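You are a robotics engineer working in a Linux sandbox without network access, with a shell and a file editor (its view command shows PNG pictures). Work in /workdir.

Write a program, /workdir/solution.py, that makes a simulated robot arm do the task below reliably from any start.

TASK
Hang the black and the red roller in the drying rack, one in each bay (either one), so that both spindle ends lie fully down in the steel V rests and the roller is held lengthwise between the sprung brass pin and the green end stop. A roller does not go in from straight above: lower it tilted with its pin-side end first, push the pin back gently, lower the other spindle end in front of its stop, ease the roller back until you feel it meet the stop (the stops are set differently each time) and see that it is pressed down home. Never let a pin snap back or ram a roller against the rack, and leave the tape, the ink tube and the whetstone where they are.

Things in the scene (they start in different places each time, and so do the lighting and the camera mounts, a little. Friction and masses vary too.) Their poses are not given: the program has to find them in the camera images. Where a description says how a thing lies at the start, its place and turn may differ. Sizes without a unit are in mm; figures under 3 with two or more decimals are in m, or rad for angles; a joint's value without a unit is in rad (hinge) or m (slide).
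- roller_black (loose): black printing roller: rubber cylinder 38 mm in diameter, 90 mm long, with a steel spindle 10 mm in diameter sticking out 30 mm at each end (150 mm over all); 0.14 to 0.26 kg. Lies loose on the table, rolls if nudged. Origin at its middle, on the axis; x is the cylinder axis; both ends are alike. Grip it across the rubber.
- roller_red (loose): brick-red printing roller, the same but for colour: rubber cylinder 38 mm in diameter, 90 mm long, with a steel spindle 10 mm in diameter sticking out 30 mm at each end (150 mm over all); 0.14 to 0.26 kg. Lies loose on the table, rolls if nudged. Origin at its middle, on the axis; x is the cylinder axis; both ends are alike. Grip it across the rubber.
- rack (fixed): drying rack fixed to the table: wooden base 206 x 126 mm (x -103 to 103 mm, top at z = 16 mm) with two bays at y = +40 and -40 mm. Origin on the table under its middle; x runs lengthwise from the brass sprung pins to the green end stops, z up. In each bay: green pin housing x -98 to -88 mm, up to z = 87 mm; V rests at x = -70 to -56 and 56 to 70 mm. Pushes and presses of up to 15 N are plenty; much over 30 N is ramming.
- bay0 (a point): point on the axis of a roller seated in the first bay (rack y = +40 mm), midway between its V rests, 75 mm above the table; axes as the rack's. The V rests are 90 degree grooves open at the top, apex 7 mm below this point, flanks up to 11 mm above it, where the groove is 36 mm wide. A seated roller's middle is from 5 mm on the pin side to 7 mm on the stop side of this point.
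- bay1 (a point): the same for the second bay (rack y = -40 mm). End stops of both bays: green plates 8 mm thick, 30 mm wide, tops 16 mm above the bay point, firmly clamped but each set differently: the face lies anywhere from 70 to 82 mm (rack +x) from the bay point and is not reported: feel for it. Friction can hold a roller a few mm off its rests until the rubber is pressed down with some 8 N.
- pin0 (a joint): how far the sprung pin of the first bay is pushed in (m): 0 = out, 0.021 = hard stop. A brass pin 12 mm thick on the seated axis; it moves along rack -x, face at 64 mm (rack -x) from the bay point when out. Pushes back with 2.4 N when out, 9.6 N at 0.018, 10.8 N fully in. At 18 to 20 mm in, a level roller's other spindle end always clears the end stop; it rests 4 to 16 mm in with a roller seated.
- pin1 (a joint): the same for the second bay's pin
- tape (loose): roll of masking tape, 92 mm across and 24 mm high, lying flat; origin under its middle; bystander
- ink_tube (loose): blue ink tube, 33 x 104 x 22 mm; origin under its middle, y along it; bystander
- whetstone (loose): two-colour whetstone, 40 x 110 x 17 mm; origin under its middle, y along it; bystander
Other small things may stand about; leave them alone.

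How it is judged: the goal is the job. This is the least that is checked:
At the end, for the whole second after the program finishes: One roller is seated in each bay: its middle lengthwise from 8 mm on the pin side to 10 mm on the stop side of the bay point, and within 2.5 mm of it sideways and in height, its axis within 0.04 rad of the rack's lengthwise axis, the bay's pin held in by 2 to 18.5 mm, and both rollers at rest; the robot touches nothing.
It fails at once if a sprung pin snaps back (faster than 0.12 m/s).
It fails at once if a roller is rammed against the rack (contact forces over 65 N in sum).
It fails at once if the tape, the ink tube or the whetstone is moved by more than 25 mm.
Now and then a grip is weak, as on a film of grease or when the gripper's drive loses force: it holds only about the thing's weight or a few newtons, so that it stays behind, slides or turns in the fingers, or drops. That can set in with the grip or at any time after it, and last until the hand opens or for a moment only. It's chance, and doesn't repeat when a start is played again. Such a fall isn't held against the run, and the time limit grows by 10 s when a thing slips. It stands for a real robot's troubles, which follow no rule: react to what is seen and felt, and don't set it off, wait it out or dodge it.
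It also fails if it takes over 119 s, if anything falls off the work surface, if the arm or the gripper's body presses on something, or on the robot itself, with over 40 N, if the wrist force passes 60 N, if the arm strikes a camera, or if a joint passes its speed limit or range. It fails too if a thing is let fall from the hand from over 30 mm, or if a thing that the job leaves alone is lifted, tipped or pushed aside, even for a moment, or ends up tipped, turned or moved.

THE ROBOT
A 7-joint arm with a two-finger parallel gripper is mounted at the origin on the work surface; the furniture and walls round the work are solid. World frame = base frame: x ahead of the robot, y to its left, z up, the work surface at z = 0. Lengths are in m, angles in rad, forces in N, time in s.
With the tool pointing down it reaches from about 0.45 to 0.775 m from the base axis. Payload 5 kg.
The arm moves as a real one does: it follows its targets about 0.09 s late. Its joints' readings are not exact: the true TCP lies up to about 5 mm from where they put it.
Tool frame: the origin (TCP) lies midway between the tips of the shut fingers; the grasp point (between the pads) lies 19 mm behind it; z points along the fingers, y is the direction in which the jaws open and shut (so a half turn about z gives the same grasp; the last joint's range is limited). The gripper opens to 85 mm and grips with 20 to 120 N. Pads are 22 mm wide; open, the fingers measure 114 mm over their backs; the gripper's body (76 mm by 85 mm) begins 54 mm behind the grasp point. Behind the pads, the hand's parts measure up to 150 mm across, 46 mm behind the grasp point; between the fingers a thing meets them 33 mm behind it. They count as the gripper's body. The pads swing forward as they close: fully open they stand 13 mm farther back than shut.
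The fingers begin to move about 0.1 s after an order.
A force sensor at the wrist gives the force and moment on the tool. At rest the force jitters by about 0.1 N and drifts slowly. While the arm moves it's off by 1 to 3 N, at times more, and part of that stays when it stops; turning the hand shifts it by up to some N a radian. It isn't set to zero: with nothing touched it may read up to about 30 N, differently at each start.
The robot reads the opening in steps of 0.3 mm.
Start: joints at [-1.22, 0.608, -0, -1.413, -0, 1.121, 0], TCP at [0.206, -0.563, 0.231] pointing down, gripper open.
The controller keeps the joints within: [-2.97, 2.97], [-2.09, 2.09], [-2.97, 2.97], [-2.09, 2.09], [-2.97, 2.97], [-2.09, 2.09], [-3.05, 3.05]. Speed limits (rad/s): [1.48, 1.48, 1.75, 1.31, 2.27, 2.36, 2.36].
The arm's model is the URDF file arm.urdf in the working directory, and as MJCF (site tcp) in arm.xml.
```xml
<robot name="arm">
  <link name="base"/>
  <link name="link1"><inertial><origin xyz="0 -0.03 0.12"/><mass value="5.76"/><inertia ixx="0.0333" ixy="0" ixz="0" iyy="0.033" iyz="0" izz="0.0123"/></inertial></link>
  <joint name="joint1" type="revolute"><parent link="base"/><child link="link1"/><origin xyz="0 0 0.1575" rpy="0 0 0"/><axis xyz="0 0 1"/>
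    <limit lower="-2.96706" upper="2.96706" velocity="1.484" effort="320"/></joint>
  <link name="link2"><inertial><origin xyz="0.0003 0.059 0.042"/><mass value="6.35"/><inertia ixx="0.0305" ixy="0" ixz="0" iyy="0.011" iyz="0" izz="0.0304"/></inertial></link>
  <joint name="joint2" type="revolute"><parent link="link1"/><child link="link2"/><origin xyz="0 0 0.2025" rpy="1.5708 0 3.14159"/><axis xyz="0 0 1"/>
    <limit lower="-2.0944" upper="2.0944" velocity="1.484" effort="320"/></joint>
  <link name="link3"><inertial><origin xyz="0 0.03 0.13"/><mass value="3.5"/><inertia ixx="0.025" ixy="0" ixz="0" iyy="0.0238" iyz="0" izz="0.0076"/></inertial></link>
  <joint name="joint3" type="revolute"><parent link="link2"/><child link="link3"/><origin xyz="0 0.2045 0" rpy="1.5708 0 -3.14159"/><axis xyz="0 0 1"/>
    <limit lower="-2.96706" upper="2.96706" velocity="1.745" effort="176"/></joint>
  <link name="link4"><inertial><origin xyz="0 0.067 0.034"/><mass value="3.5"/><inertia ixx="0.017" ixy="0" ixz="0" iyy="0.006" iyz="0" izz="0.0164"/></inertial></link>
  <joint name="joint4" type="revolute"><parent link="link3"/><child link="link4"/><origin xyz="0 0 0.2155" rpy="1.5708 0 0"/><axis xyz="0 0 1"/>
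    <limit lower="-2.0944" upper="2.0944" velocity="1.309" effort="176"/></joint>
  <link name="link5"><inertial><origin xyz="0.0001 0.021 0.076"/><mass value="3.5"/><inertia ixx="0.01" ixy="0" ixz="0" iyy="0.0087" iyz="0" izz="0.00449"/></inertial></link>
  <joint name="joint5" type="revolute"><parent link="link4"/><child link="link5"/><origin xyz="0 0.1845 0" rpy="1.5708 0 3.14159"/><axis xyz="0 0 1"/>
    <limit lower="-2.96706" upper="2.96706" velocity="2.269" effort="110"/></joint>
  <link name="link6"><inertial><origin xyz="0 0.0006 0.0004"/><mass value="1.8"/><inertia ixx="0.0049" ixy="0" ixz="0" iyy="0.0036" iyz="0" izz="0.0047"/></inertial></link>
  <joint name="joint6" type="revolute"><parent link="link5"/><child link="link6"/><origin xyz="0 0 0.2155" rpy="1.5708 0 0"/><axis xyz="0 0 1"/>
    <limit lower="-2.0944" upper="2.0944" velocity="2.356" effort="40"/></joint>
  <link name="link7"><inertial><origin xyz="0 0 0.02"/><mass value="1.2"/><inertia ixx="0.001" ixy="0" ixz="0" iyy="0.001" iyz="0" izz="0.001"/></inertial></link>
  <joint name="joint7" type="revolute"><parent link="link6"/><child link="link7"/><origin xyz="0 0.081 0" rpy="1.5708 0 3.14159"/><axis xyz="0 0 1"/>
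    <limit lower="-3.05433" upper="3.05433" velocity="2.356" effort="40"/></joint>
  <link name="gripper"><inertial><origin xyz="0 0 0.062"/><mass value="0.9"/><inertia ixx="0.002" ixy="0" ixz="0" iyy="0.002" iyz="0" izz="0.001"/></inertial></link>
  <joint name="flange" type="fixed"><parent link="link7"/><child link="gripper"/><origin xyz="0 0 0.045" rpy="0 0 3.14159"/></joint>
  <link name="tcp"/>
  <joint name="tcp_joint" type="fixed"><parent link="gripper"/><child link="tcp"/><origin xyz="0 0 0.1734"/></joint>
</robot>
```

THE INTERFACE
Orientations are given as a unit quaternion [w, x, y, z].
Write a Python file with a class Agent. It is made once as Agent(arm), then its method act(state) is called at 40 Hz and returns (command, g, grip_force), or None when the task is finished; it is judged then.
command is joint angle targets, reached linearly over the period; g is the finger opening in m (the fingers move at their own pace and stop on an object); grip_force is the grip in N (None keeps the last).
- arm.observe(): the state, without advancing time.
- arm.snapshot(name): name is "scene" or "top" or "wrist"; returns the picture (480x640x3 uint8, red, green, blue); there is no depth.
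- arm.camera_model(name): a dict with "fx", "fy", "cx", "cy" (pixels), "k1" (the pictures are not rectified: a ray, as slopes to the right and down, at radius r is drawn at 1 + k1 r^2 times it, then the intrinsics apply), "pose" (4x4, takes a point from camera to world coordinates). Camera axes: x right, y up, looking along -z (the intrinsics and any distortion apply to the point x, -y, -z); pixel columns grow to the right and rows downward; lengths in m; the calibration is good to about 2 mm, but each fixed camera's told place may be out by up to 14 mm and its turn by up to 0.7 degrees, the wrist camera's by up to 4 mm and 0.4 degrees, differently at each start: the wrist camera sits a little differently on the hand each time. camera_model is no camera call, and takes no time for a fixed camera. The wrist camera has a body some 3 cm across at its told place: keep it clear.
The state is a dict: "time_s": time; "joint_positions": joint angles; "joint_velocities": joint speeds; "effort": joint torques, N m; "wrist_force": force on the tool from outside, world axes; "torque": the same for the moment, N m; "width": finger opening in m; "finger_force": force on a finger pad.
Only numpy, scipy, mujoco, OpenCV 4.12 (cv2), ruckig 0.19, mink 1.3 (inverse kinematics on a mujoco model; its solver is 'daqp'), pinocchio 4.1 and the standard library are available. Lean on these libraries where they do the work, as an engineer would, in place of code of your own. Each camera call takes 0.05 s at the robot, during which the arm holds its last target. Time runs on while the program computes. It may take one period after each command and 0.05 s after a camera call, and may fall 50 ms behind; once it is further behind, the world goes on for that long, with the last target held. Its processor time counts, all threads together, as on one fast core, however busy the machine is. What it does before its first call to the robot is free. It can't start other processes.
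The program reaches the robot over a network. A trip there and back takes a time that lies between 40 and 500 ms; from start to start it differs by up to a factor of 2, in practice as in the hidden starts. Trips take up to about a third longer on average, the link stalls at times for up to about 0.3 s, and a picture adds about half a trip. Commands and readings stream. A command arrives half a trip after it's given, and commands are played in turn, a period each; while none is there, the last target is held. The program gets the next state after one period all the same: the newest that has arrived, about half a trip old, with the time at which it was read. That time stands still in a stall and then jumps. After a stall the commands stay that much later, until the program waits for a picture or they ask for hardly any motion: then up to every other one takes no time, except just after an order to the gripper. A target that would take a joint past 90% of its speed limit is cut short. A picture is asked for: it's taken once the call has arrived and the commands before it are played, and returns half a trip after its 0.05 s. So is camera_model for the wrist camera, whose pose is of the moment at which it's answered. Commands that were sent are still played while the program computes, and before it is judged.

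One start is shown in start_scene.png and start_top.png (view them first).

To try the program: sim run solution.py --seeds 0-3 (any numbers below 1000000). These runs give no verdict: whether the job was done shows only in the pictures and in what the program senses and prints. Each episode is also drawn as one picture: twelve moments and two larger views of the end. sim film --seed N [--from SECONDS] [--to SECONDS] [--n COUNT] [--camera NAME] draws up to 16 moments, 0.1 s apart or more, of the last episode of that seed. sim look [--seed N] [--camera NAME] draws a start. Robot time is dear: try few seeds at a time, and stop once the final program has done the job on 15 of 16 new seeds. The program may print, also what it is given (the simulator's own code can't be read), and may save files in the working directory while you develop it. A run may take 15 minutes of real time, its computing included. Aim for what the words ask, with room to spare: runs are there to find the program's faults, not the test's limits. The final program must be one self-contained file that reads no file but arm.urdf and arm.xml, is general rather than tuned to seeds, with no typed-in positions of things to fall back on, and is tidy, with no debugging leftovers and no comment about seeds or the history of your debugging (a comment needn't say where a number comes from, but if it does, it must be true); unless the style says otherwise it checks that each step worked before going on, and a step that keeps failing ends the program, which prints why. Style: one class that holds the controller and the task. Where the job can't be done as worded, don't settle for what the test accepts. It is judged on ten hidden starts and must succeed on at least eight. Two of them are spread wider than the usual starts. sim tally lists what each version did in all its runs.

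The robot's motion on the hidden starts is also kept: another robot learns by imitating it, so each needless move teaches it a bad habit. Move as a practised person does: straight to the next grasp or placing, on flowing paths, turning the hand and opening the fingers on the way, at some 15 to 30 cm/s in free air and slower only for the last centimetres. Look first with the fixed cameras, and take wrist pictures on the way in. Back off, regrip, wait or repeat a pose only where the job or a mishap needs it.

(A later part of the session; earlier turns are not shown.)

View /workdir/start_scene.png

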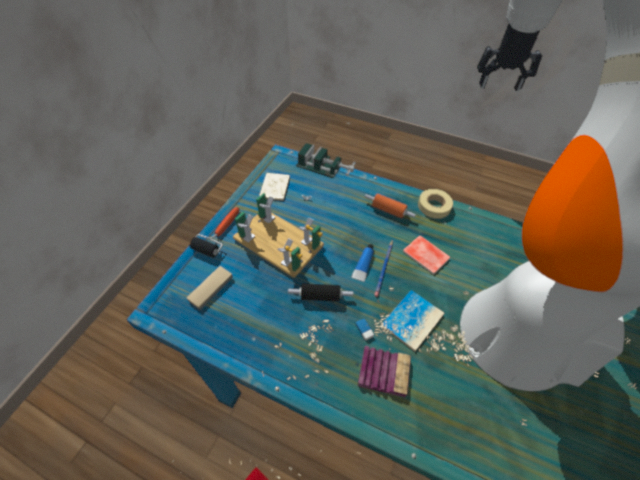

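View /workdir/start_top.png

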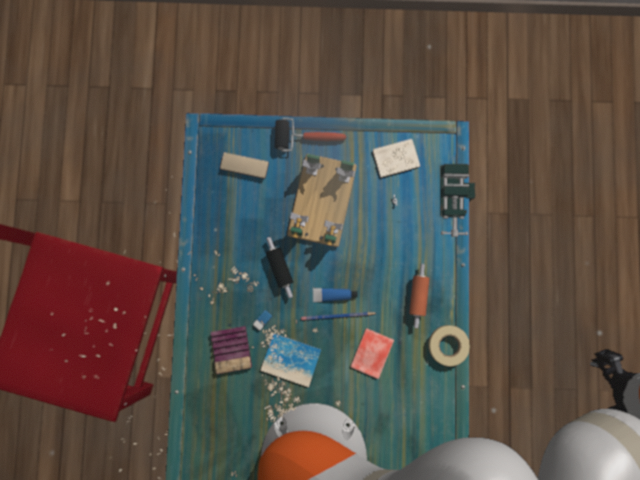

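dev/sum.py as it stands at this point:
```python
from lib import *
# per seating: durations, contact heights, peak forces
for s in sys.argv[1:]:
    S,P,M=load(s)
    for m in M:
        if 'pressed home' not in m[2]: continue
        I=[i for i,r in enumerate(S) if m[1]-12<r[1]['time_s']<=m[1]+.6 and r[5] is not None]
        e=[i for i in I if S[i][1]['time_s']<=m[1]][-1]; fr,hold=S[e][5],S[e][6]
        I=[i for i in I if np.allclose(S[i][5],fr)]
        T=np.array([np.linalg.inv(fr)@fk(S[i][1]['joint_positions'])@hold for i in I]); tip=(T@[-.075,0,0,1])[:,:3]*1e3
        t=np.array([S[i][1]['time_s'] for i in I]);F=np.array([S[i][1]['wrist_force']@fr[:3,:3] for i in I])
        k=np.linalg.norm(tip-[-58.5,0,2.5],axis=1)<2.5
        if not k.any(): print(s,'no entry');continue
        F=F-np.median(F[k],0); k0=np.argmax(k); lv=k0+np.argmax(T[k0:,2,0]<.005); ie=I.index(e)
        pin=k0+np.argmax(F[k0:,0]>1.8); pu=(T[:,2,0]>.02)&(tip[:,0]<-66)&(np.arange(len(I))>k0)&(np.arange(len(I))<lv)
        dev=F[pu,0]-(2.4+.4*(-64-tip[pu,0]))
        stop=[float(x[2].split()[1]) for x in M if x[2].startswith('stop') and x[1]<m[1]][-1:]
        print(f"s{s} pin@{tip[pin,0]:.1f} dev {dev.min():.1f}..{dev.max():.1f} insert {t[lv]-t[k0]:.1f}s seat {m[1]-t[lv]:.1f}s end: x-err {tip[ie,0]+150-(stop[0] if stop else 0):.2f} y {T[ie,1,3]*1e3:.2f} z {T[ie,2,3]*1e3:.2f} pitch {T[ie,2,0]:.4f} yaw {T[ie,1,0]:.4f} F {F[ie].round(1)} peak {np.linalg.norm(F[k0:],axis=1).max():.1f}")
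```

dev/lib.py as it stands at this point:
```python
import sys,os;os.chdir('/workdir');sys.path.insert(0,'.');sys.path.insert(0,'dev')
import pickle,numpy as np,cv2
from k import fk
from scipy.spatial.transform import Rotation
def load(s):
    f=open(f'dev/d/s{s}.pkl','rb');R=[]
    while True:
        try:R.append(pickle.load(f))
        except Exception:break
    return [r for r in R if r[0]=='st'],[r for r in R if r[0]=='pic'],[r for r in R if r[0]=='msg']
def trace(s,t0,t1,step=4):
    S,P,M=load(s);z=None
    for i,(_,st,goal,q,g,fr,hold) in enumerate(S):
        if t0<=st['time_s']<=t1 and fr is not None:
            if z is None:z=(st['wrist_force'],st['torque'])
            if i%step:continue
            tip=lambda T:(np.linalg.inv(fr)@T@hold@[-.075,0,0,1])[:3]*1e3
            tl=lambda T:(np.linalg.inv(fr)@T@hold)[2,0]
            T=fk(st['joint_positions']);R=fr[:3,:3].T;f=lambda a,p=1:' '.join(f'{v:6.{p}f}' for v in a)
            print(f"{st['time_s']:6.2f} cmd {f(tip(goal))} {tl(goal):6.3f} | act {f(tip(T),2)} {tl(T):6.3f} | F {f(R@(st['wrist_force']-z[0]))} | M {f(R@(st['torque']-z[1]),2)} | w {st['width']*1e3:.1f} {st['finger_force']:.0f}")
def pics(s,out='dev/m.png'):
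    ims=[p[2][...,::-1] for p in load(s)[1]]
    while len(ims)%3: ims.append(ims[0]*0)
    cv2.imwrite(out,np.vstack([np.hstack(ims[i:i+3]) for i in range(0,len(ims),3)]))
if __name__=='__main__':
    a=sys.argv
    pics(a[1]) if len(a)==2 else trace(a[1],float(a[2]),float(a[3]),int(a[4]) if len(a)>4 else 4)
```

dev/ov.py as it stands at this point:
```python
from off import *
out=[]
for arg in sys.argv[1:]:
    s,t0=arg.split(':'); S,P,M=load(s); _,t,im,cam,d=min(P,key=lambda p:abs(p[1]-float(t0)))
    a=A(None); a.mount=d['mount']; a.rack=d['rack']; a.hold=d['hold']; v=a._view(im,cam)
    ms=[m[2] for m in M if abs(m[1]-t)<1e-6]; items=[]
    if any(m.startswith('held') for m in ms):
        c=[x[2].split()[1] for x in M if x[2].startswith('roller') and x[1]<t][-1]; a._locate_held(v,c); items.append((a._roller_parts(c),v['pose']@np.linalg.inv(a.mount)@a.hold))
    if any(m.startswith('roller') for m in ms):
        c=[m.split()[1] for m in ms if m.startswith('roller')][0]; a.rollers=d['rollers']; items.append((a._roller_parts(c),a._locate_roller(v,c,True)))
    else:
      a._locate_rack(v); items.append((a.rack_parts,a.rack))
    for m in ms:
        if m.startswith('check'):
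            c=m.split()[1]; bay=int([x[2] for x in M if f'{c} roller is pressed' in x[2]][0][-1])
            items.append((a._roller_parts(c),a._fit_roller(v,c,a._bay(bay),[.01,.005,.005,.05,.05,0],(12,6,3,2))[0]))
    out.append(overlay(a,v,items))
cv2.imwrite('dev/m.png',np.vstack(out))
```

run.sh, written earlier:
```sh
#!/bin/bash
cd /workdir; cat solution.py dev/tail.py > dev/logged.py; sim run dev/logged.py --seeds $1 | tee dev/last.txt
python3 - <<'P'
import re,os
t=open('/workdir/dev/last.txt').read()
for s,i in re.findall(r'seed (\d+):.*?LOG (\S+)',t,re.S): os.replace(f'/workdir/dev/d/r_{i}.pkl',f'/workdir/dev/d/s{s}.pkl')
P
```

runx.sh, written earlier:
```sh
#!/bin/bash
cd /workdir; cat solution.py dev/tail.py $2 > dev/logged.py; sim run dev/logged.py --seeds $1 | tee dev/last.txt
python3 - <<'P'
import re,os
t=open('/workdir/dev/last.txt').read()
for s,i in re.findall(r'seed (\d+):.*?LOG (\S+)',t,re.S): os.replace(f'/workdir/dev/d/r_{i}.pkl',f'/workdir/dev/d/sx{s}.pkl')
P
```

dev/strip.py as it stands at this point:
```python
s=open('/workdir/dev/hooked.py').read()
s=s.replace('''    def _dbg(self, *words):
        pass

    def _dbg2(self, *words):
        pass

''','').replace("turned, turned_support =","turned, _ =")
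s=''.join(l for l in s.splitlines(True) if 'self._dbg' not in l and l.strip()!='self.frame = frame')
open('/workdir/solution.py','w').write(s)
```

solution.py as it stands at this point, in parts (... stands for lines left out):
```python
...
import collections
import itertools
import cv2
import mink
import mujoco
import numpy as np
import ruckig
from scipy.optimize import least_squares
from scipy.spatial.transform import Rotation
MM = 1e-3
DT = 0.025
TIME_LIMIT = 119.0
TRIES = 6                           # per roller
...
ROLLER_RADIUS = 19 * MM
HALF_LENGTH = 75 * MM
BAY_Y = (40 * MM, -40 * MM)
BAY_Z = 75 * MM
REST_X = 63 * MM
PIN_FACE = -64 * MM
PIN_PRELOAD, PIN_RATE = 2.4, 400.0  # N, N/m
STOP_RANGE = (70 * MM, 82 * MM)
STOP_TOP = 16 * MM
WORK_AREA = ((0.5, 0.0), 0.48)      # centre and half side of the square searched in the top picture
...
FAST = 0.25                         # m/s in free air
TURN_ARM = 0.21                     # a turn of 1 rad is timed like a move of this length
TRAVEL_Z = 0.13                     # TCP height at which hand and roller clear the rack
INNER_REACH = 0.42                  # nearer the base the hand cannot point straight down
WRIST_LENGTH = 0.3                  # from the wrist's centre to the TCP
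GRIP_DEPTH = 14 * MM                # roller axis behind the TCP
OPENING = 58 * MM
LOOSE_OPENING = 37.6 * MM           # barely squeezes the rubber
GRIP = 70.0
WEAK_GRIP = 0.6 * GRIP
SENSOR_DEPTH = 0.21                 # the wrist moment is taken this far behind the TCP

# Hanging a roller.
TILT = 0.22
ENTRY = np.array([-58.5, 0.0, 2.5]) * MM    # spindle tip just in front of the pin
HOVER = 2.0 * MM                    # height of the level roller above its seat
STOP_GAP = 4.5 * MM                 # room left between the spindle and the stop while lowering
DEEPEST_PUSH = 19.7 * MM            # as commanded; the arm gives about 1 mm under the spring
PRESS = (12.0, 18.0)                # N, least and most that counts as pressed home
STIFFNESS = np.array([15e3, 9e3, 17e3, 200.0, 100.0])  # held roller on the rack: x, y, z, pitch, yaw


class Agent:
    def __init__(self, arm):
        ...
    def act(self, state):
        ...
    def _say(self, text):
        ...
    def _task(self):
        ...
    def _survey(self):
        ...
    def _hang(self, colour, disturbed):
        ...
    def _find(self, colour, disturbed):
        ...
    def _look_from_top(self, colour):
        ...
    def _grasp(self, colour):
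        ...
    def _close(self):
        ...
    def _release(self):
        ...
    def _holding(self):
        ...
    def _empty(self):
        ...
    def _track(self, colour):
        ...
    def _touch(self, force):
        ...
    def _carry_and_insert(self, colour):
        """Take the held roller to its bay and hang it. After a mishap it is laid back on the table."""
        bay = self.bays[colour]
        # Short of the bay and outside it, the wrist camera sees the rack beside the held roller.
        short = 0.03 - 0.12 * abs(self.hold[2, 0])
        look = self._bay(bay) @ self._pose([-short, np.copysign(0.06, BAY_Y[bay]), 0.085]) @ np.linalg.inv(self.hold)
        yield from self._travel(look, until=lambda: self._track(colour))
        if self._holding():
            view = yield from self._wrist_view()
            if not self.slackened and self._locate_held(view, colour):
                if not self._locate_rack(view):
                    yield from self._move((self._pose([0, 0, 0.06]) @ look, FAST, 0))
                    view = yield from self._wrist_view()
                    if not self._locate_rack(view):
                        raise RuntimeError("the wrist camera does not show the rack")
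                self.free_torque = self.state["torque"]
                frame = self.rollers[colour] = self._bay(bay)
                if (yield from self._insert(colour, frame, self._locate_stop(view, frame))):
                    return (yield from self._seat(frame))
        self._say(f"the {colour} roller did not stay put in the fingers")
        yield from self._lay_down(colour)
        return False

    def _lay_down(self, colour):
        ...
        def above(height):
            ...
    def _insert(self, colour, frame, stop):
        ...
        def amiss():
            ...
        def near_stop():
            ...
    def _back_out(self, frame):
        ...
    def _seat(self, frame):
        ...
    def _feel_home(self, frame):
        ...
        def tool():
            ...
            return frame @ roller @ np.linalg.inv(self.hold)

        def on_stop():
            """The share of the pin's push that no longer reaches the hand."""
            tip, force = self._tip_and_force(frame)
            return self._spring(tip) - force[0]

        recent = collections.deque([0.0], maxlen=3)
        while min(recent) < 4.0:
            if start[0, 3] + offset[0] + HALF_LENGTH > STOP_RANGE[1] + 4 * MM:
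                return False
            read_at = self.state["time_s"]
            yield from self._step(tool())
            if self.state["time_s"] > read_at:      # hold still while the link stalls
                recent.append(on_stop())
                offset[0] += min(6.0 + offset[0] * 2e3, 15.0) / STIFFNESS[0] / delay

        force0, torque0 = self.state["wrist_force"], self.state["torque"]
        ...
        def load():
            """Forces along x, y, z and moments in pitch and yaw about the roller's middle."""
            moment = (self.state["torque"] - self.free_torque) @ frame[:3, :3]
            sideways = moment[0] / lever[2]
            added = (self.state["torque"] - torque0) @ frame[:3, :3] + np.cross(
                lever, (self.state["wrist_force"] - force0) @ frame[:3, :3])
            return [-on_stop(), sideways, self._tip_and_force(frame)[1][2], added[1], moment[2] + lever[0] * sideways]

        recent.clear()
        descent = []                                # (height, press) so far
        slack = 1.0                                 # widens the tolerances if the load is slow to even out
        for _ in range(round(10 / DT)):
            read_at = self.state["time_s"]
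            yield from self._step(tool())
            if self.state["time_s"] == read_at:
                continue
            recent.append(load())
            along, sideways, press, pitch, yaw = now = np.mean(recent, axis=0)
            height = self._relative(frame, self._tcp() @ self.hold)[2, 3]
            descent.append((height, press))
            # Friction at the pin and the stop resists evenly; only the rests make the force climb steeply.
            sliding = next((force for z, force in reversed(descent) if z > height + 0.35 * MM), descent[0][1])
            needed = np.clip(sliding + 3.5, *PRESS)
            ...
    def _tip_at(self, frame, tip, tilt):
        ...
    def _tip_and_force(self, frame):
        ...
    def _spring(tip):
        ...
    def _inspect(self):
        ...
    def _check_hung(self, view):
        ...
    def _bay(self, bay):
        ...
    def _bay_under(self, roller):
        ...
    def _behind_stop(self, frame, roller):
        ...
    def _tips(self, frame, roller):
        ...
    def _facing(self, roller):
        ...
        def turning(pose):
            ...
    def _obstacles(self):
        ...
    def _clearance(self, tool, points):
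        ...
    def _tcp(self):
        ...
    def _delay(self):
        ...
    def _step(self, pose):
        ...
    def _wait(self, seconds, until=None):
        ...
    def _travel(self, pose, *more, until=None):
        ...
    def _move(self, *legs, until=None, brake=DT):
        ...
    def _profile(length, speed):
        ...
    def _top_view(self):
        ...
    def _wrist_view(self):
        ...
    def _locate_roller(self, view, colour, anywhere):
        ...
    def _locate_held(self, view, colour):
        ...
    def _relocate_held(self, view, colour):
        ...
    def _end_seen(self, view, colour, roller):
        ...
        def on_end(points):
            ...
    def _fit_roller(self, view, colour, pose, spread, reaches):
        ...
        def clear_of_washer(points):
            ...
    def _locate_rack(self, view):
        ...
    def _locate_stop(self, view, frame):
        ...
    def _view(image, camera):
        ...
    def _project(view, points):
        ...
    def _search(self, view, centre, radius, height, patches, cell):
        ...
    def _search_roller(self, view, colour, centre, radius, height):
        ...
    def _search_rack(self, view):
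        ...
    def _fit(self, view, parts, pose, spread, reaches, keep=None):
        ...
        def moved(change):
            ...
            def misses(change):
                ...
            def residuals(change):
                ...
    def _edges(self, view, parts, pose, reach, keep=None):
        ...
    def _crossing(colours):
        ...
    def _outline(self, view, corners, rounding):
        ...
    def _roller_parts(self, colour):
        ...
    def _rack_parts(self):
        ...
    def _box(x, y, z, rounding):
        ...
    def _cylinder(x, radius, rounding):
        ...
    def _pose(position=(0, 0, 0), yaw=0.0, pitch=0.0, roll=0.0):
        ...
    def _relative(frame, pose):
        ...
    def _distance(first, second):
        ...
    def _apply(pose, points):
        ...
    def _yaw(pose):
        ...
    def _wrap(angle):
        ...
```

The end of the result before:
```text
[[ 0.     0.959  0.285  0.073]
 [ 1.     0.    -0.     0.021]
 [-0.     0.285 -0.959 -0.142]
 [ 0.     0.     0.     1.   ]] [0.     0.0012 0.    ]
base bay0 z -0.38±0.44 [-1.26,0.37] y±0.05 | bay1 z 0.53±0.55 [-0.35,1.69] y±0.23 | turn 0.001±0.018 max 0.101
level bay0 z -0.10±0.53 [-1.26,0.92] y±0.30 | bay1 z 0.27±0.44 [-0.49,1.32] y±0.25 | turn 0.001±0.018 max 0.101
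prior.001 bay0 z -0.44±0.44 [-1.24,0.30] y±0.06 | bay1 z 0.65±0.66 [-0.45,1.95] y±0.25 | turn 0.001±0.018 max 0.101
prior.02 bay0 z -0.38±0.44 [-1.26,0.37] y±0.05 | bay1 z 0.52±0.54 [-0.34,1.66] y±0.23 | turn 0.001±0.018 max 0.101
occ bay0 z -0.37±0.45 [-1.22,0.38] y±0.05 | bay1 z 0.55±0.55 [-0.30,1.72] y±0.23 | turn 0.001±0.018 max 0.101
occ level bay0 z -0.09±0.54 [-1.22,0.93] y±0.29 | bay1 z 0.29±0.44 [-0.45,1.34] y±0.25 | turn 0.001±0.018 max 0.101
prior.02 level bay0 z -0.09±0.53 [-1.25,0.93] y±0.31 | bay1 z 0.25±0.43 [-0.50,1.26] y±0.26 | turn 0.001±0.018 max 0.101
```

```bash
cd /workdir && python3 - <<'P'
s=open('dev/hooked.py').read()
def rep(a,b):
    global s
    assert s.count(a)==1,(s.count(a),a)
    s=s.replace(a,b)
rep("HOVER = 2.0 * MM                    # height of the level roller above its seat","HOVER = 3.0 * MM                    # the level roller's height above its seat, more than the camera's error")
rep("[-58.5, 0.0, 2.5]","[-58.5, 0.0, 3.0]")
rep("TILT = 0.22\n","LOOK_Y = (60 * MM, -72 * MM)        # roller outside its bay for the picture; the camera sits right of the fingers\nTILT = 0.22\n")
rep("np.copysign(0.06, BAY_Y[bay])","LOOK_Y[bay]")
open('dev/hooked.py','w').write(s)
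P
dev/runx.sh 402-404 dev/x4.py | cut -c1-190 | grep -v -e LOG -e printed -e grasp -e drawn -e "s: roller"; python3 dev/sum.py x402 x403 x404
```

```text
seed 402: ran (18.15 s, 0.28 s of it while the program computed)
  peaks (forces smoothed over 0.04 s; joint_speed as a share of its limit): {'wrist_N': 17.08, 'joint_speed': 0.45}
      8.0 s: held [-1.1794 -0.3287 -3.7383] [ 0.0041 -0.0011] 91 free [-1.1791 -0.3691 -3.6446] [ 0.0055 -0.0075] 91
      8.0 s: rack [582.1558  33.1806  -5.5188] [-0.0029  0.0012 -0.0838] 296 was [584.8349  33.5852   0.    ] -0.0941
      8.0 s: stop 74.62 25 [(73.0, 7), (74.6, 25), (74.6, 25), (79.0, 0), (82.0, 0)]
     12.6 s: surplus 0.9356 1.5004
     16.4 s: seated [-6.7145  0.0124 12.2473  0.0449 -0.0032] [ 0.3194 -0.1477 -3.3039 -0.119   1.1253] 1.0 8.1223
     16.4 s: the black roller is pressed home in bay 1
     16.6 s: giving up: dev stop
seed 403: ran (16.76 s, 0.28 s of it while the program computed)
  peaks (forces smoothed over 0.04 s; joint_speed as a share of its limit): {'wrist_N': 17.19, 'joint_speed': 0.41}
      7.6 s: held [-1.0091 -2.5235 -1.8551] [-0.0005  0.0041] 90 free [-1.0707 -2.391  -2.2639] [-0.0045  0.0218] 90
      7.6 s: rack [599.6681  11.062   -3.3005] [-0.0058  0.0021  0.1744] 296 was [593.3753  12.0504   0.    ] 0.1646
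      7.6 s: stop 78.8941 29 [(70.0, 0), (74.6, 6), (78.9, 26), (78.9, 29), (78.9, 29)]
     12.0 s: surplus 0.918 2.1275
     15.1 s: seated [-7.164   0.3105 14.6175  0.1922 -0.0179] [ 0.7823 -0.0938 -2.0629  0.7445  0.619 ] 1.0 10.9202
     15.1 s: the red roller is pressed home in bay 1
     15.2 s: giving up: dev stop
seed 404: ran (13.99 s, 0.25 s of it while the program computed)
  peaks (forces smoothed over 0.04 s; joint_speed as a share of its limit): {'wrist_N': 16.59, 'joint_speed': 0.58}
      6.6 s: held [-0.5337 -3.3727 -0.9667] [-0.0057  0.0028] 69 free [-0.5802 -3.2804 -1.7626] [-0.0088  0.0276] 69
      6.6 s: rack [614.536  -36.2365  -2.4257] [-0.0072  0.0022  0.0204] 229 was [613.1796 -41.0568   0.    ] 0.003
      6.6 s: stop 79.1342 30 [(70.0, 0), (73.0, 0), (79.1, 30), (79.1, 30), (79.1, 30)]
     11.0 s: surplus 0.6525 1.4017
     12.3 s: seated [-11.0072  -0.1065  12.5608  -0.0257   0.0324] [ 0.6922 -0.0521 -0.8028 -0.0686  0.5959] 1.0 1.28
     12.3 s: the red roller is pressed home in bay 1
     12.5 s: giving up: dev stop
3 run
sx402 pin@-63.1 dev -1.3..1.6 insert 2.8s seat 4.0s end: x-err 0.33 y -0.16 z 0.36 pitch 0.0012 yaw 0.0010 F [-0.2 -0.6 12.9] peak 17.4
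sx403 pin@-62.8 dev -0.6..1.2 insert 2.5s seat 3.3s end: x-err 0.57 y -0.15 z 1.56 pitch -0.0001 yaw 0.0006 F [-2.4  0.5 15.2] peak 19.3
sx404 pin@-64.0 dev -2.3..0.9 insert 2.5s seat 1.6s end: x-err 0.27 y -0.09 z 2.69 pitch -0.0004 yaw 0.0004 F [-6.1  0.  13.1] peak 17.9
```

```bash
cd /workdir && python3 dev/lib.py x404 10.3 13 3 | cut -c1-150; echo; python3 dev/lib.py x403 12 15.6 5 | cut -c1-150; python3 dev/ov.py x404:6.6
```

View /workdir/dev/m.png

```text
 10.37 cmd  -75.4   -0.0    3.0  0.005 | act -74.94  -0.06   3.07  0.056 | F    0.2   -1.0   -0.1 | M  -0.01   0.03   0.02 | w 36.0 70
 10.44 cmd  -75.4   -0.0    3.0  0.001 | act -74.95  -0.08   3.05  0.042 | F   -0.3   -0.7   -0.4 | M  -0.05   0.02   0.02 | w 36.0 70
 10.52 cmd  -75.1   -0.0    3.0  0.000 | act -74.90  -0.08   3.04  0.028 | F   -0.5   -0.9   -0.1 | M  -0.08   0.01   0.04 | w 36.0 70
 10.59 cmd  -74.5   -0.0    3.0  0.000 | act -74.85  -0.09   3.01  0.015 | F   -0.8    0.1   -0.7 | M  -0.09   0.01   0.04 | w 36.0 70
 10.66 cmd  -73.5   -0.0    3.0  0.000 | act -74.79  -0.09   2.98  0.007 | F   -0.5   -0.7    0.6 | M  -0.09   0.04   0.04 | w 36.0 70
 10.74 cmd  -72.5   -0.0    3.0  0.000 | act -74.74  -0.08   3.00  0.003 | F   -0.9   -0.9    0.3 | M  -0.10   0.21   0.05 | w 36.0 70
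 10.82 cmd  -71.7   -0.0    3.0  0.000 | act -74.58  -0.08   2.98  0.001 | F   -2.8   -0.9    0.1 | M  -0.04   0.53   0.05 | w 36.0 70
 10.89 cmd  -71.3   -0.0    3.0  0.000 | act -73.91  -0.07   2.99  0.001 | F   -3.0   -0.9    0.3 | M  -0.03   0.59   0.04 | w 36.0 70
 10.96 cmd  -71.3   -0.0    3.0  0.000 | act -73.06  -0.06   2.99  0.001 | F   -3.3   -1.0    0.1 | M  -0.03   0.61   0.03 | w 36.0 70
 11.03 cmd  -71.2   -0.0    3.0  0.000 | act -72.10  -0.05   2.98  0.001 | F   -2.4   -0.1    0.2 | M  -0.03   0.62   0.02 | w 36.0 70
 11.12 cmd  -71.1   -0.0    3.0  0.000 | act -71.36  -0.08   2.99  0.001 | F   -3.1   -0.4    0.4 | M  -0.03   0.69   0.02 | w 36.0 70
 11.19 cmd  -71.0   -0.0    3.0  0.000 | act -71.08  -0.04   2.96  0.001 | F   -3.3   -0.3    0.3 | M  -0.01   0.66   0.02 | w 36.0 70
 11.26 cmd  -70.9   -0.0    3.0  0.000 | act -71.00  -0.07   2.99  0.001 | F   -3.1   -0.3    0.3 | M  -0.02   0.67   0.01 | w 36.0 70
 11.34 cmd  -70.8   -0.0    3.0  0.000 | act -70.93  -0.07   2.97  0.001 | F   -3.1   -0.2    0.0 | M  -0.01   0.67   0.02 | w 36.0 70
 11.42 cmd  -70.7   -0.0    3.0  0.000 | act -70.84  -0.04   2.96  0.001 | F   -3.1   -0.3   -0.1 | M  -0.00   0.68   0.02 | w 36.0 70
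 11.49 cmd  -70.6   -0.0    3.0  0.000 | act -70.78  -0.04   2.98  0.001 | F   -4.4   -0.4    0.7 | M  -0.01   0.90   0.01 | w 36.0 70
 11.56 cmd  -70.5   -0.0    3.0  0.000 | act -70.77  -0.06   2.99  0.000 | F   -5.2   -0.5    1.5 | M  -0.01   1.11   0.02 | w 36.0 70
 11.64 cmd  -70.4   -0.0    2.9  0.000 | act -70.73  -0.05   3.02  0.000 | F   -6.4   -0.3    2.3 | M   0.00   1.36   0.03 | w 36.0 70
 11.72 cmd  -70.4   -0.0    2.7  0.000 | act -70.70  -0.05   3.00 -0.000 | F   -7.8   -0.2    3.0 | M   0.01   1.58   0.03 | w 36.0 70
 11.78 cmd  -70.4   -0.1    2.6  0.000 | act -70.68  -0.04   3.00 -0.000 | F   -8.7   -0.4    3.7 | M   0.01   1.80   0.03 | w 36.0 70
 11.87 cmd  -70.5   -0.1    2.4  0.000 | act -70.66  -0.08   3.00 -0.001 | F  -10.0   -0.2    6.1 | M   0.04   2.07   0.03 | w 36.0 70
 11.88 cmd  -70.5   -0.1    2.4  0.000 | act -70.65  -0.06   2.99 -0.001 | F  -10.1   -0.1    6.5 | M   0.05   2.09   0.03 | w 36.0 70
 11.88 cmd  -70.5   -0.1    2.4  0.000 | act -70.65  -0.06   2.99 -0.001 | F  -10.1   -0.1    6.5 | M   0.05   2.09   0.03 | w 36.0 70
 11.88 cmd  -70.5   -0.1    2.4  0.000 | act -70.65  -0.06   2.99 -0.001 | F  -10.1   -0.1    6.5 | M   0.05   2.09   0.03 | w 36.0 70
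 12.17 cmd  -70.5   -0.1    2.3  0.000 | act -70.59  -0.10   2.81 -0.000 | F  -11.3   -0.0   10.6 | M   0.07   2.33  -0.01 | w 36.0 71
 12.24 cmd  -70.5   -0.1    2.2  0.000 | act -70.59  -0.11   2.78 -0.000 | F  -11.7    0.1   11.0 | M   0.08   2.34  -0.01 | w 36.0 71
 12.31 cmd  -70.6   -0.1    2.2  0.000 | act -70.60  -0.12   2.73 -0.000 | F  -12.2    0.2   13.8 | M   0.11   2.49  -0.01 | w 36.0 71
 12.39 cmd  -70.6   -0.1    2.2  0.000 | act -70.60  -0.10   2.69 -0.000 | F  -12.3    0.2   14.6 | M   0.11   2.54  -0.02 | w 36.0 71
 12.47 cmd  -70.6   -0.1    2.2  0.000 | act -70.59  -0.16   2.66 -0.000 | F  -12.4    0.4   16.3 | M   0.12   2.56  -0.02 | w 36.0 72

 12.03 cmd  -71.4   -0.0    3.0  0.000 | act -72.64  -0.09   2.98  0.001 | F   -0.1    0.1    0.2 | M  -0.00   0.02   0.00 | w 36.0 70
 12.18 cmd  -71.3   -0.0    3.0  0.000 | act -71.29  -0.08   2.99  0.001 | F   -0.6    0.2    0.2 | M  -0.02   0.12   0.01 | w 36.0 70
 12.30 cmd  -71.1   -0.0    3.0  0.000 | act -71.07  -0.08   2.98  0.001 | F   -0.9    0.3    0.3 | M  -0.02   0.16   0.02 | w 36.0 70
 12.42 cmd  -71.0   -0.0    3.0  0.000 | act -70.98  -0.12   2.99  0.001 | F   -0.9    0.4   -0.1 | M  -0.01   0.16   0.00 | w 36.0 70
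 12.54 cmd  -70.8   -0.0    3.0  0.000 | act -70.84  -0.11   2.99  0.001 | F   -0.9    0.4    0.0 | M  -0.02   0.16   0.02 | w 36.0 70
 12.67 cmd  -70.7   -0.0    3.0  0.000 | act -70.72  -0.10   2.98  0.001 | F   -1.8    0.5    0.6 | M  -0.02   0.33   0.01 | w 36.0 70
 12.79 cmd  -70.5   -0.0    3.0  0.000 | act -70.67  -0.08   3.00  0.001 | F   -3.6    0.4    1.5 | M  -0.00   0.64   0.02 | w 36.0 70
 12.92 cmd  -70.3   -0.0    3.0  0.000 | act -70.61  -0.08   3.02  0.000 | F   -4.9    0.5    2.6 | M   0.01   0.97   0.03 | w 36.0 70
 13.03 cmd  -70.3   -0.0    2.8  0.000 | act -70.60  -0.09   3.01  0.000 | F   -6.8    0.6    3.8 | M   0.01   1.30   0.03 | w 36.0 70
 13.17 cmd  -70.3   -0.1    2.6  0.000 | act -70.53  -0.09   3.04 -0.000 | F   -8.8    0.5    5.2 | M   0.02   1.70   0.05 | w 36.0 70
 13.30 cmd  -70.3   -0.1    2.5 -0.000 | act -70.48  -0.10   3.00 -0.001 | F  -10.4    0.8    7.8 | M   0.08   2.05   0.04 | w 36.0 71
 13.43 cmd  -70.4   -0.2    2.3  0.000 | act -70.47  -0.14   2.88 -0.001 | F  -10.3    1.2    9.0 | M   0.16   2.06  -0.05 | w 36.0 71
 13.55 cmd  -70.4   -0.2    2.2 -0.000 | act -70.47  -0.16   2.72 -0.001 | F  -10.4    1.4   10.0 | M   0.18   2.06  -0.08 | w 36.0 71
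 13.65 cmd  -70.4   -0.2    2.1 -0.000 | act -70.47  -0.20   2.65 -0.000 | F  -10.7    1.3   11.7 | M   0.19   2.12  -0.09 | w 36.0 71
 13.77 cmd  -70.5   -0.2    2.1 -0.000 | act -70.47  -0.19   2.55 -0.000 | F  -10.4    1.4   12.2 | M   0.21   2.07  -0.11 | w 36.0 71
 13.92 cmd  -70.5   -0.2    2.0 -0.000 | act -70.49  -0.21   2.41 -0.000 | F  -10.0    1.9   12.4 | M   0.24   2.01  -0.09 | w 36.0 71
 14.05 cmd  -70.6   -0.2    1.9 -0.000 | act -70.50  -0.21   2.33 -0.000 | F   -9.7    1.8   12.2 | M   0.26   1.96  -0.08 | w 36.0 71
 14.18 cmd  -70.6   -0.2    1.8 -0.000 | act -70.52  -0.21   2.27 -0.000 | F   -9.2    1.9   11.8 | M   0.26   1.90  -0.07 | w 36.0 71
 14.29 cmd  -70.6   -0.2    1.7 -0.000 | act -70.52  -0.21   2.20 -0.000 | F   -8.8    1.8   11.4 | M   0.26   1.79  -0.08 | w 36.0 71
 14.43 cmd  -70.6   -0.2    1.6 -0.000 | act -70.50  -0.21   2.12  0.000 | F   -8.4    1.9   11.2 | M   0.25   1.72  -0.08 | w 36.0 71
 14.54 cmd  -70.7   -0.1    1.4 -0.000 | act -70.53  -0.20   2.01 -0.000 | F   -8.1    1.8   11.4 | M   0.25   1.69  -0.09 | w 36.0 71
 14.66 cmd  -70.7   -0.1    1.3 -0.000 | act -70.54  -0.20   1.90 -0.000 | F   -7.9    1.7   11.6 | M   0.24   1.67  -0.06 | w 36.0 71
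 14.78 cmd  -70.7   -0.1    1.2 -0.000 | act -70.54  -0.21   1.76 -0.000 | F   -7.7    1.8   11.9 | M   0.25   1.64  -0.07 | w 36.0 71
 14.93 cmd  -70.7   -0.1    1.1 -0.001 | act -70.51  -0.20   1.65  0.000 | F   -7.7    1.9   12.5 | M   0.27   1.69  -0.07 | w 36.0 71
 15.05 cmd  -70.7   -0.1    1.0 -0.001 | act -70.54  -0.19   1.57 -0.000 | F   -8.2    2.1   15.4 | M   0.31   1.81  -0.09 | w 36.0 71
 15.16 cmd  -70.7   -0.1    1.0 -0.001 | act -70.54  -0.18   1.53 -0.000 | F   -8.8    2.3   17.9 | M   0.35   1.95  -0.10 | w 36.0 72
   held [-0.5337 -3.3727 -0.9667] [-0.0057  0.0028] 69 free [-0.5802 -3.2804 -1.7626] [-0.0088  0.0276] 69
   rack [614.536  -36.2365  -2.4257] [-0.0072  0.0022  0.0204] 229 was [613.1796 -41.0568   0.    ] 0.0030481518242928313
```

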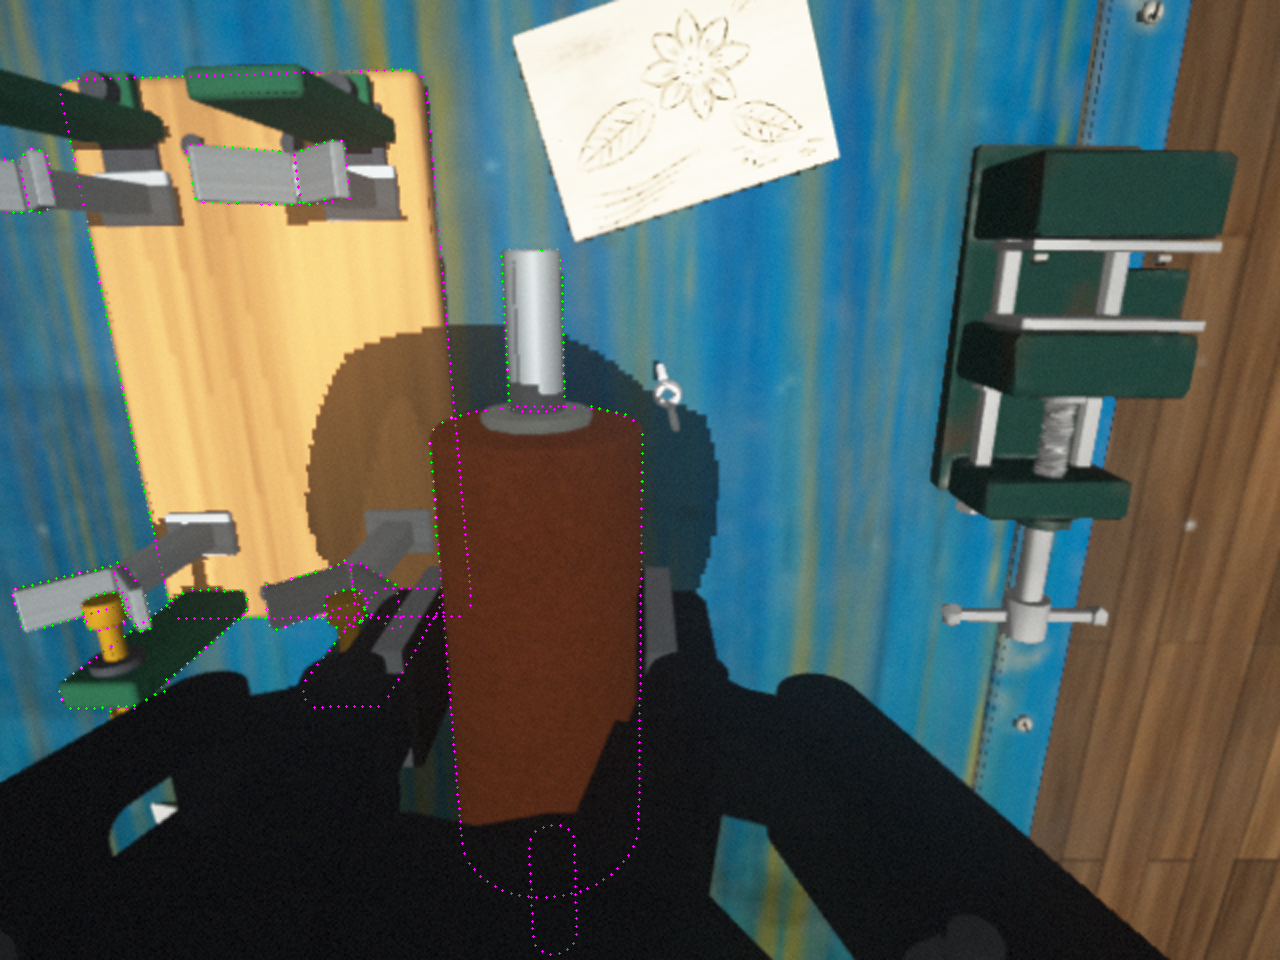

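```bash
cd /workdir && python3 - <<'P'
s=open('dev/hooked.py').read()
def rep(a,b):
    global s
    assert s.count(a)==1,(s.count(a),a)
    s=s.replace(a,b)
rep('''        recent = collections.deque([0.0], maxlen=3)
''','''        recent, unread = collections.deque([0.0], maxlen=3), collections.deque(maxlen=delay)
''')
rep('''                offset[0] += min(6.0 + offset[0] * 2e3, 15.0) / STIFFNESS[0] / delay

''','''                unread.append(offset[0])
                offset[0] += min(6.0 + offset[0] * 2e3, 15.0) / STIFFNESS[0] / delay
        offset[0] = unread[0]                       # takes back what was sent since the stop was met

''')
rep('''            # Friction at the pin and the stop resists evenly; only the rests make the force climb steeply.
            sliding = next((force for z, force in reversed(descent) if z > height + 0.35 * MM), descent[0][1])
''','''            # Once the roller slides, friction at the pin and the stop resists evenly; only the rests add more.
            unstuck = descent[0][0] - 0.4 * MM
            sliding = next((force for z, force in reversed(descent) if height + 0.35 * MM < z < unstuck), np.inf)
''')
open('dev/hooked.py','w').write(s)
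P
dev/run.sh 403-406 | cut -c1-190 | grep -v -e LOG -e printed -e grasp -e drawn -e "s: roller" -e "s: rack" -e "s: stop"; python3 dev/sum.py 403 404 405 406; python3 dev/lib.py 404 11.3 15 5 | cut -c1-130
```

```text
seed 403: ran (31.48 s, 0.49 s of it while the program computed)
  peaks (forces smoothed over 0.04 s; joint_speed as a share of its limit): {'wrist_N': 16.02, 'joint_speed': 0.41}
      7.6 s: held [-1.0091 -2.5235 -1.8551] [-0.0005  0.0041] 90 free [-1.0707 -2.391  -2.2639] [-0.0045  0.0218] 90
     11.9 s: surplus 0.9328 2.157
     14.1 s: seated [-6.0535  0.6936 12.1036  0.1772  0.0071] [ 0.7717 -0.1537 -1.985   0.6183  1.0624] 1.0 6.7053
     14.1 s: the red roller is pressed home in bay 1
     20.1 s: held [-0.2827  0.0349 -2.7739] [0.0006 0.0012] 95 free [-0.2917  0.0674 -2.8786] [-0.0004  0.0063] 95
     24.4 s: surplus 0.4812 1.7008
     28.4 s: seated [-6.9645  0.1319 12.1089  0.0331 -0.0002] [ 0.059  -0.1983 -3.3513  0.8214  0.8286] 1.0 7.4613
     28.4 s: the black roller is pressed home in bay 0
     30.0 s: check black [ 4.6949 -0.9673  0.1699] [ 0.008  -0.0299] 82 0.4172 -0.8891
     30.0 s: check red [ 3.7716 -0.922  -2.6456] [ 0.0035 -0.0173] 82 -2.7218 -0.6641
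     30.0 s: both rollers are seated
seed 404: ran (28.02 s, 0.5 s of it while the program computed)
  peaks (forces smoothed over 0.04 s; joint_speed as a share of its limit): {'wrist_N': 25.38, 'joint_speed': 0.58}
      6.6 s: held [-0.5337 -3.3727 -0.9667] [-0.0057  0.0028] 69 free [-0.5802 -3.2804 -1.7626] [-0.0088  0.0276] 69
     11.0 s: surplus 0.7017 1.4573
     12.5 s: seated [-9.332   0.0789 19.4438  0.0313  0.0542] [ 0.2835 -0.0811 -1.4097 -0.0542  0.7725] 1.0 inf
     12.5 s: the red roller is pressed home in bay 1
     18.5 s: held [-0.5033 -0.1795 -1.3436] [-0.0011  0.0024] 93 free [-0.4573 -0.1663 -1.3593] [-0.0017  0.0061] 94
     22.6 s: surplus 0.4987 1.2189
     25.0 s: seated [-7.0032  0.1869 12.3064  0.1913  0.002 ] [ 0.1691 -0.1499 -3.7014  1.6215  1.0545] 1.0 7.0178
     25.0 s: the black roller is pressed home in bay 0
     26.6 s: check black [ 7.3371 -0.4024  0.0538] [ 0.0111 -0.033 ] 70 0.1525 -0.3763
     26.6 s: check red [ 3.9571 -1.2378  1.2907] [ 0.0044 -0.0161] 84 1.1489 -1.3705
     26.6 s: both rollers are seated
seed 405: ran (31.04 s, 0.56 s of it while the program computed)
  peaks (forces smoothed over 0.04 s; joint_speed as a share of its limit): {'wrist_N': 20.04, 'joint_speed': 0.58}
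      6.8 s: held [-0.0619 -1.2565 -1.1444] [-0.0017  0.0008] 93 free [-0.0675 -1.2365 -1.2164] [-0.0023  0.0038] 93
     11.1 s: surplus 0.8625 1.8662
     13.2 s: seated [-6.2223  0.874  12.9313 -0.005   0.0102] [ 1.0861 -0.1862 -1.7921  0.0005  1.009 ] 1.0 5.7072
     13.2 s: the red roller is pressed home in bay 1
     19.1 s: held [ 0.0502  0.0288 -2.1095] [ 0.0008 -0.0015] 98 free [ 0.0539 -0.0043 -2.0177] [ 0.002  -0.0072] 99
     23.8 s: surplus 0.6084 1.9634
     27.9 s: seated [-6.915   0.1536 12.5104  0.0057  0.0164] [ 0.5545 -0.2306 -3.706   2.093   1.578 ] 1.0 8.7547
     27.9 s: the black roller is pressed home in bay 0
     29.6 s: check black [-0.9653 -0.8439  0.7192] [ 0.0077 -0.0216] 83 0.9168 -0.6237
     29.6 s: check red [ 6.853  -1.1385 -1.1274] [ 0.0005 -0.0261] 82 -1.2283 -1.0288
     29.6 s: both rollers are seated
seed 406: ran (32.79 s, 0.53 s of it while the program computed)
  peaks (forces smoothed over 0.04 s; joint_speed as a share of its limit): {'wrist_N': 18.8, 'joint_speed': 0.52}
      7.1 s: held [-0.0211 -2.1151 -2.2547] [0.0002 0.0042] 88 free [-0.1293 -1.9483 -2.7641] [-0.005   0.0275] 89
     11.4 s: surplus 0.995 1.7851
     13.9 s: seated [-6.1776  0.2819 12.2729  0.0692 -0.0085] [ 0.8479 -0.1679 -1.7782  0.2576  0.8836] 1.0 5.3531
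     13.9 s: the red roller is pressed home in bay 1
     20.7 s: held [ 0.0398  0.0276 -3.6753] [ 0.0012 -0.0007] 91 free [ 0.0494  0.0092 -3.6256] [ 0.0019 -0.0042] 90
     25.3 s: surplus 0.5331 1.6162
     29.5 s: seated [-7.1846  0.0199 13.0557  0.0253  0.0185] [-0.0623 -0.2413 -4.018   1.9709  2.4314] 1.0 9.4522
     29.5 s: the black roller is pressed home in bay 0
     31.3 s: check black [-0.448  -0.7623  0.5728] [ 0.0041 -0.0144] 88 0.7535 -0.5843
     31.3 s: check red [ 4.9876 -0.915  -2.0996] [0.0061 0.0027] 84 -2.176 -0.7146
     31.3 s: both rollers are seated
4 run
s403 pin@-62.8 dev -0.6..1.3 insert 2.5s seat 2.4s end: x-err 0.54 y -0.18 z 1.62 pitch 0.0002 yaw 0.0011 F [-1.2  1.1 12.5] peak 19.0
s403 pin@-64.1 dev -1.0..1.0 insert 2.6s seat 4.1s end: x-err -0.18 y -0.20 z 0.10 pitch -0.0005 yaw 0.0008 F [-1.9 -0.6 12.7] peak 16.1
s404 pin@-63.9 dev -2.0..1.0 insert 2.5s seat 1.8s end: x-err 0.17 y -0.14 z 2.49 pitch 0.0005 yaw 0.0005 F [-4.7  0.3 20.7] peak 27.1
s404 pin@-64.4 dev -1.3..0.8 insert 2.4s seat 2.6s end: x-err -0.11 y -0.15 z -0.07 pitch -0.0011 yaw 0.0011 F [-3.3  0.2 13.3] peak 19.2
s405 pin@-63.1 dev -0.4..1.1 insert 2.4s seat 2.3s end: x-err 0.78 y -0.18 z 1.86 pitch 0.0002 yaw 0.0010 F [-2.7  0.7 14.1] peak 22.5
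s405 pin@-64.0 dev -1.0..0.7 insert 2.8s seat 4.4s end: x-err 0.52 y -0.22 z -0.21 pitch -0.0012 yaw 0.0015 F [ 0.2 -0.  12.8] peak 16.9
s406 pin@-62.4 dev -1.1..1.5 insert 2.5s seat 2.6s end: x-err 0.63 y -0.17 z 1.92 pitch 0.0004 yaw 0.0008 F [-2.1  0.1 13.7] peak 21.3
s406 pin@-63.9 dev -0.7..1.0 insert 2.8s seat 4.4s end: x-err -0.09 y -0.23 z -0.42 pitch -0.0011 yaw 0.0023 F [-0.1 -0.3 13.3] peak 17.7
 11.33 cmd  -70.8   -0.0    3.0  0.000 | act -70.93  -0.06   2.97  0.001 | F    0.0    0.2   -0.2 | M   0.00  -0.00   0.00 | w 36.
 11.46 cmd  -70.6   -0.0    3.0  0.000 | act -70.79  -0.05   2.99  0.001 | F   -0.6    0.2    0.1 | M  -0.00   0.14   0.00 | w 36.
 11.57 cmd  -70.9   -0.0    3.0  0.000 | act -70.75  -0.08   3.00  0.000 | F   -2.1    0.2    1.2 | M   0.01   0.46   0.01 | w 36.
 11.71 cmd  -70.9   -0.0    2.6  0.000 | act -70.70  -0.04   3.00 -0.000 | F   -4.4    0.3    2.8 | M   0.01   0.89   0.02 | w 36.
 11.82 cmd  -70.9   -0.1    2.3  0.000 | act -70.71  -0.07   3.00 -0.000 | F   -2.6    0.1    2.3 | M  -0.00   0.51   0.02 | w 36.
 11.88 cmd  -70.9   -0.1    2.1  0.000 | act -70.73  -0.10   2.93  0.000 | F   -2.1    0.0    3.5 | M  -0.01   0.43   0.01 | w 36.
 11.88 cmd  -70.9   -0.1    2.1  0.000 | act -70.73  -0.10   2.93  0.000 | F   -2.1    0.0    3.5 | M  -0.01   0.43   0.01 | w 36.
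 12.21 cmd  -70.9   -0.1    1.9  0.000 | act -70.72  -0.15   2.67  0.001 | F   -3.9    0.1    9.2 | M   0.01   0.78  -0.02 | w 36.
 12.32 cmd  -70.9   -0.1    1.7  0.000 | act -70.70  -0.16   2.55  0.001 | F   -5.5    0.5   14.8 | M   0.08   1.16  -0.02 | w 36.
 12.46 cmd  -71.0   -0.1    1.6  0.000 | act -70.69  -0.15   2.48  0.001 | F   -6.9    0.9   19.7 | M   0.15   1.47   0.01 | w 36.
 12.57 cmd  -71.0   -0.1    1.6  0.000 | act -70.65  -0.18   2.41  0.001 | F   -8.3    1.2   23.9 | M   0.22   1.73  -0.01 | w 36.
 12.70 cmd  -71.0   -0.1    1.7  0.000 | act -70.67  -0.17   2.35  0.001 | F   -9.0    1.4   26.6 | M   0.27   1.88  -0.04 | w 36.
 12.83 cmd  -71.0   -0.2    6.9  0.000 | act -70.94  -0.16   1.68  0.000 | F   -2.8    0.8    1.8 | M   0.14   0.69  -0.05 | w 49.
 12.96 cmd  -71.0   -0.3   24.3  0.000 | act -71.05  -0.12   1.66 -0.000 | F   -2.8    1.0    1.2 | M   0.14   0.69  -0.06 | w 58.
 13.07 cmd  -71.2   -0.1   47.5  0.000 | act -71.14  -0.12   4.57 -0.000 | F   -3.3    0.8    0.7 | M   0.14   0.69  -0.05 | w 58.
 13.20 cmd  -73.2    6.6   64.9  0.000 | act -71.23  -0.21  17.90 -0.001 | F   -1.4    0.0   -0.2 | M   0.15   0.70  -0.05 | w 58.
 13.33 cmd  -78.6   25.8   70.2  0.001 | act -71.13  -0.16  41.28 -0.000 | F   -2.3    0.3    0.6 | M   0.12   0.68  -0.07 | w 58.
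 13.46 cmd  -86.6   53.8   70.5  0.001 | act -72.42   4.26  60.69  0.001 | F   -2.8   -1.0    3.4 | M   0.06   0.68  -0.06 | w 58.
 13.57 cmd  -94.8   82.9   70.6  0.002 | act -76.01  17.24  68.65  0.001 | F   -1.7   -3.0    3.1 | M   0.06   0.67  -0.04 | w 58.
 13.71 cmd -103.1  112.1   70.8  0.002 | act -84.28  46.16  70.39  0.001 | F   -3.0    1.4    1.7 | M   0.13   0.71  -0.04 | w 58.
 13.83 cmd -111.3  141.2   70.9  0.003 | act -92.50  75.20  70.59  0.001 | F   -1.2    0.6    3.2 | M   0.14   0.70  -0.03 | w 58.
 13.96 cmd -119.6  170.4   71.1  0.003 | act -100.75 104.33  70.74  0.002 | F   -1.9   -0.9    2.5 | M   0.15   0.69  -0.04 | w 58
 14.08 cmd -127.8  199.5   71.2  0.004 | act -109.01 133.52  70.91  0.002 | F   -3.6    0.2    2.2 | M   0.15   0.70  -0.03 | w 58
 14.20 cmd -136.1  228.7   71.4  0.004 | act -116.71 160.69  71.03  0.003 | F   -3.6    2.0    3.6 | M   0.14   0.69  -0.03 | w 58
 14.33 cmd -144.3  257.8   71.5  0.005 | act -125.49 191.78  71.21  0.004 | F   -4.6    2.1    2.1 | M   0.14   0.69  -0.03 | w 58
 14.46 cmd -151.5  283.3   71.7  0.005 | act -133.74 220.93  71.36  0.004 | F   -4.4    0.4    2.4 | M   0.14   0.71  -0.02 | w 58
 14.58 cmd -155.5  297.5   71.7  0.006 | act -141.98 250.01  71.51  0.005 | F   -2.6    0.8    3.2 | M   0.14   0.70  -0.01 | w 58
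 14.71 cmd -156.4  300.5   71.8  0.006 | act -149.58 276.88  71.65  0.005 | F   -3.4    1.4    0.5 | M   0.21   0.71  -0.00 | w 58
 14.82 cmd -156.3  300.6   71.7  0.006 | act -154.37 293.51  71.72  0.005 | F   -2.7    3.6    1.0 | M   0.24   0.72   0.00 | w 58
```

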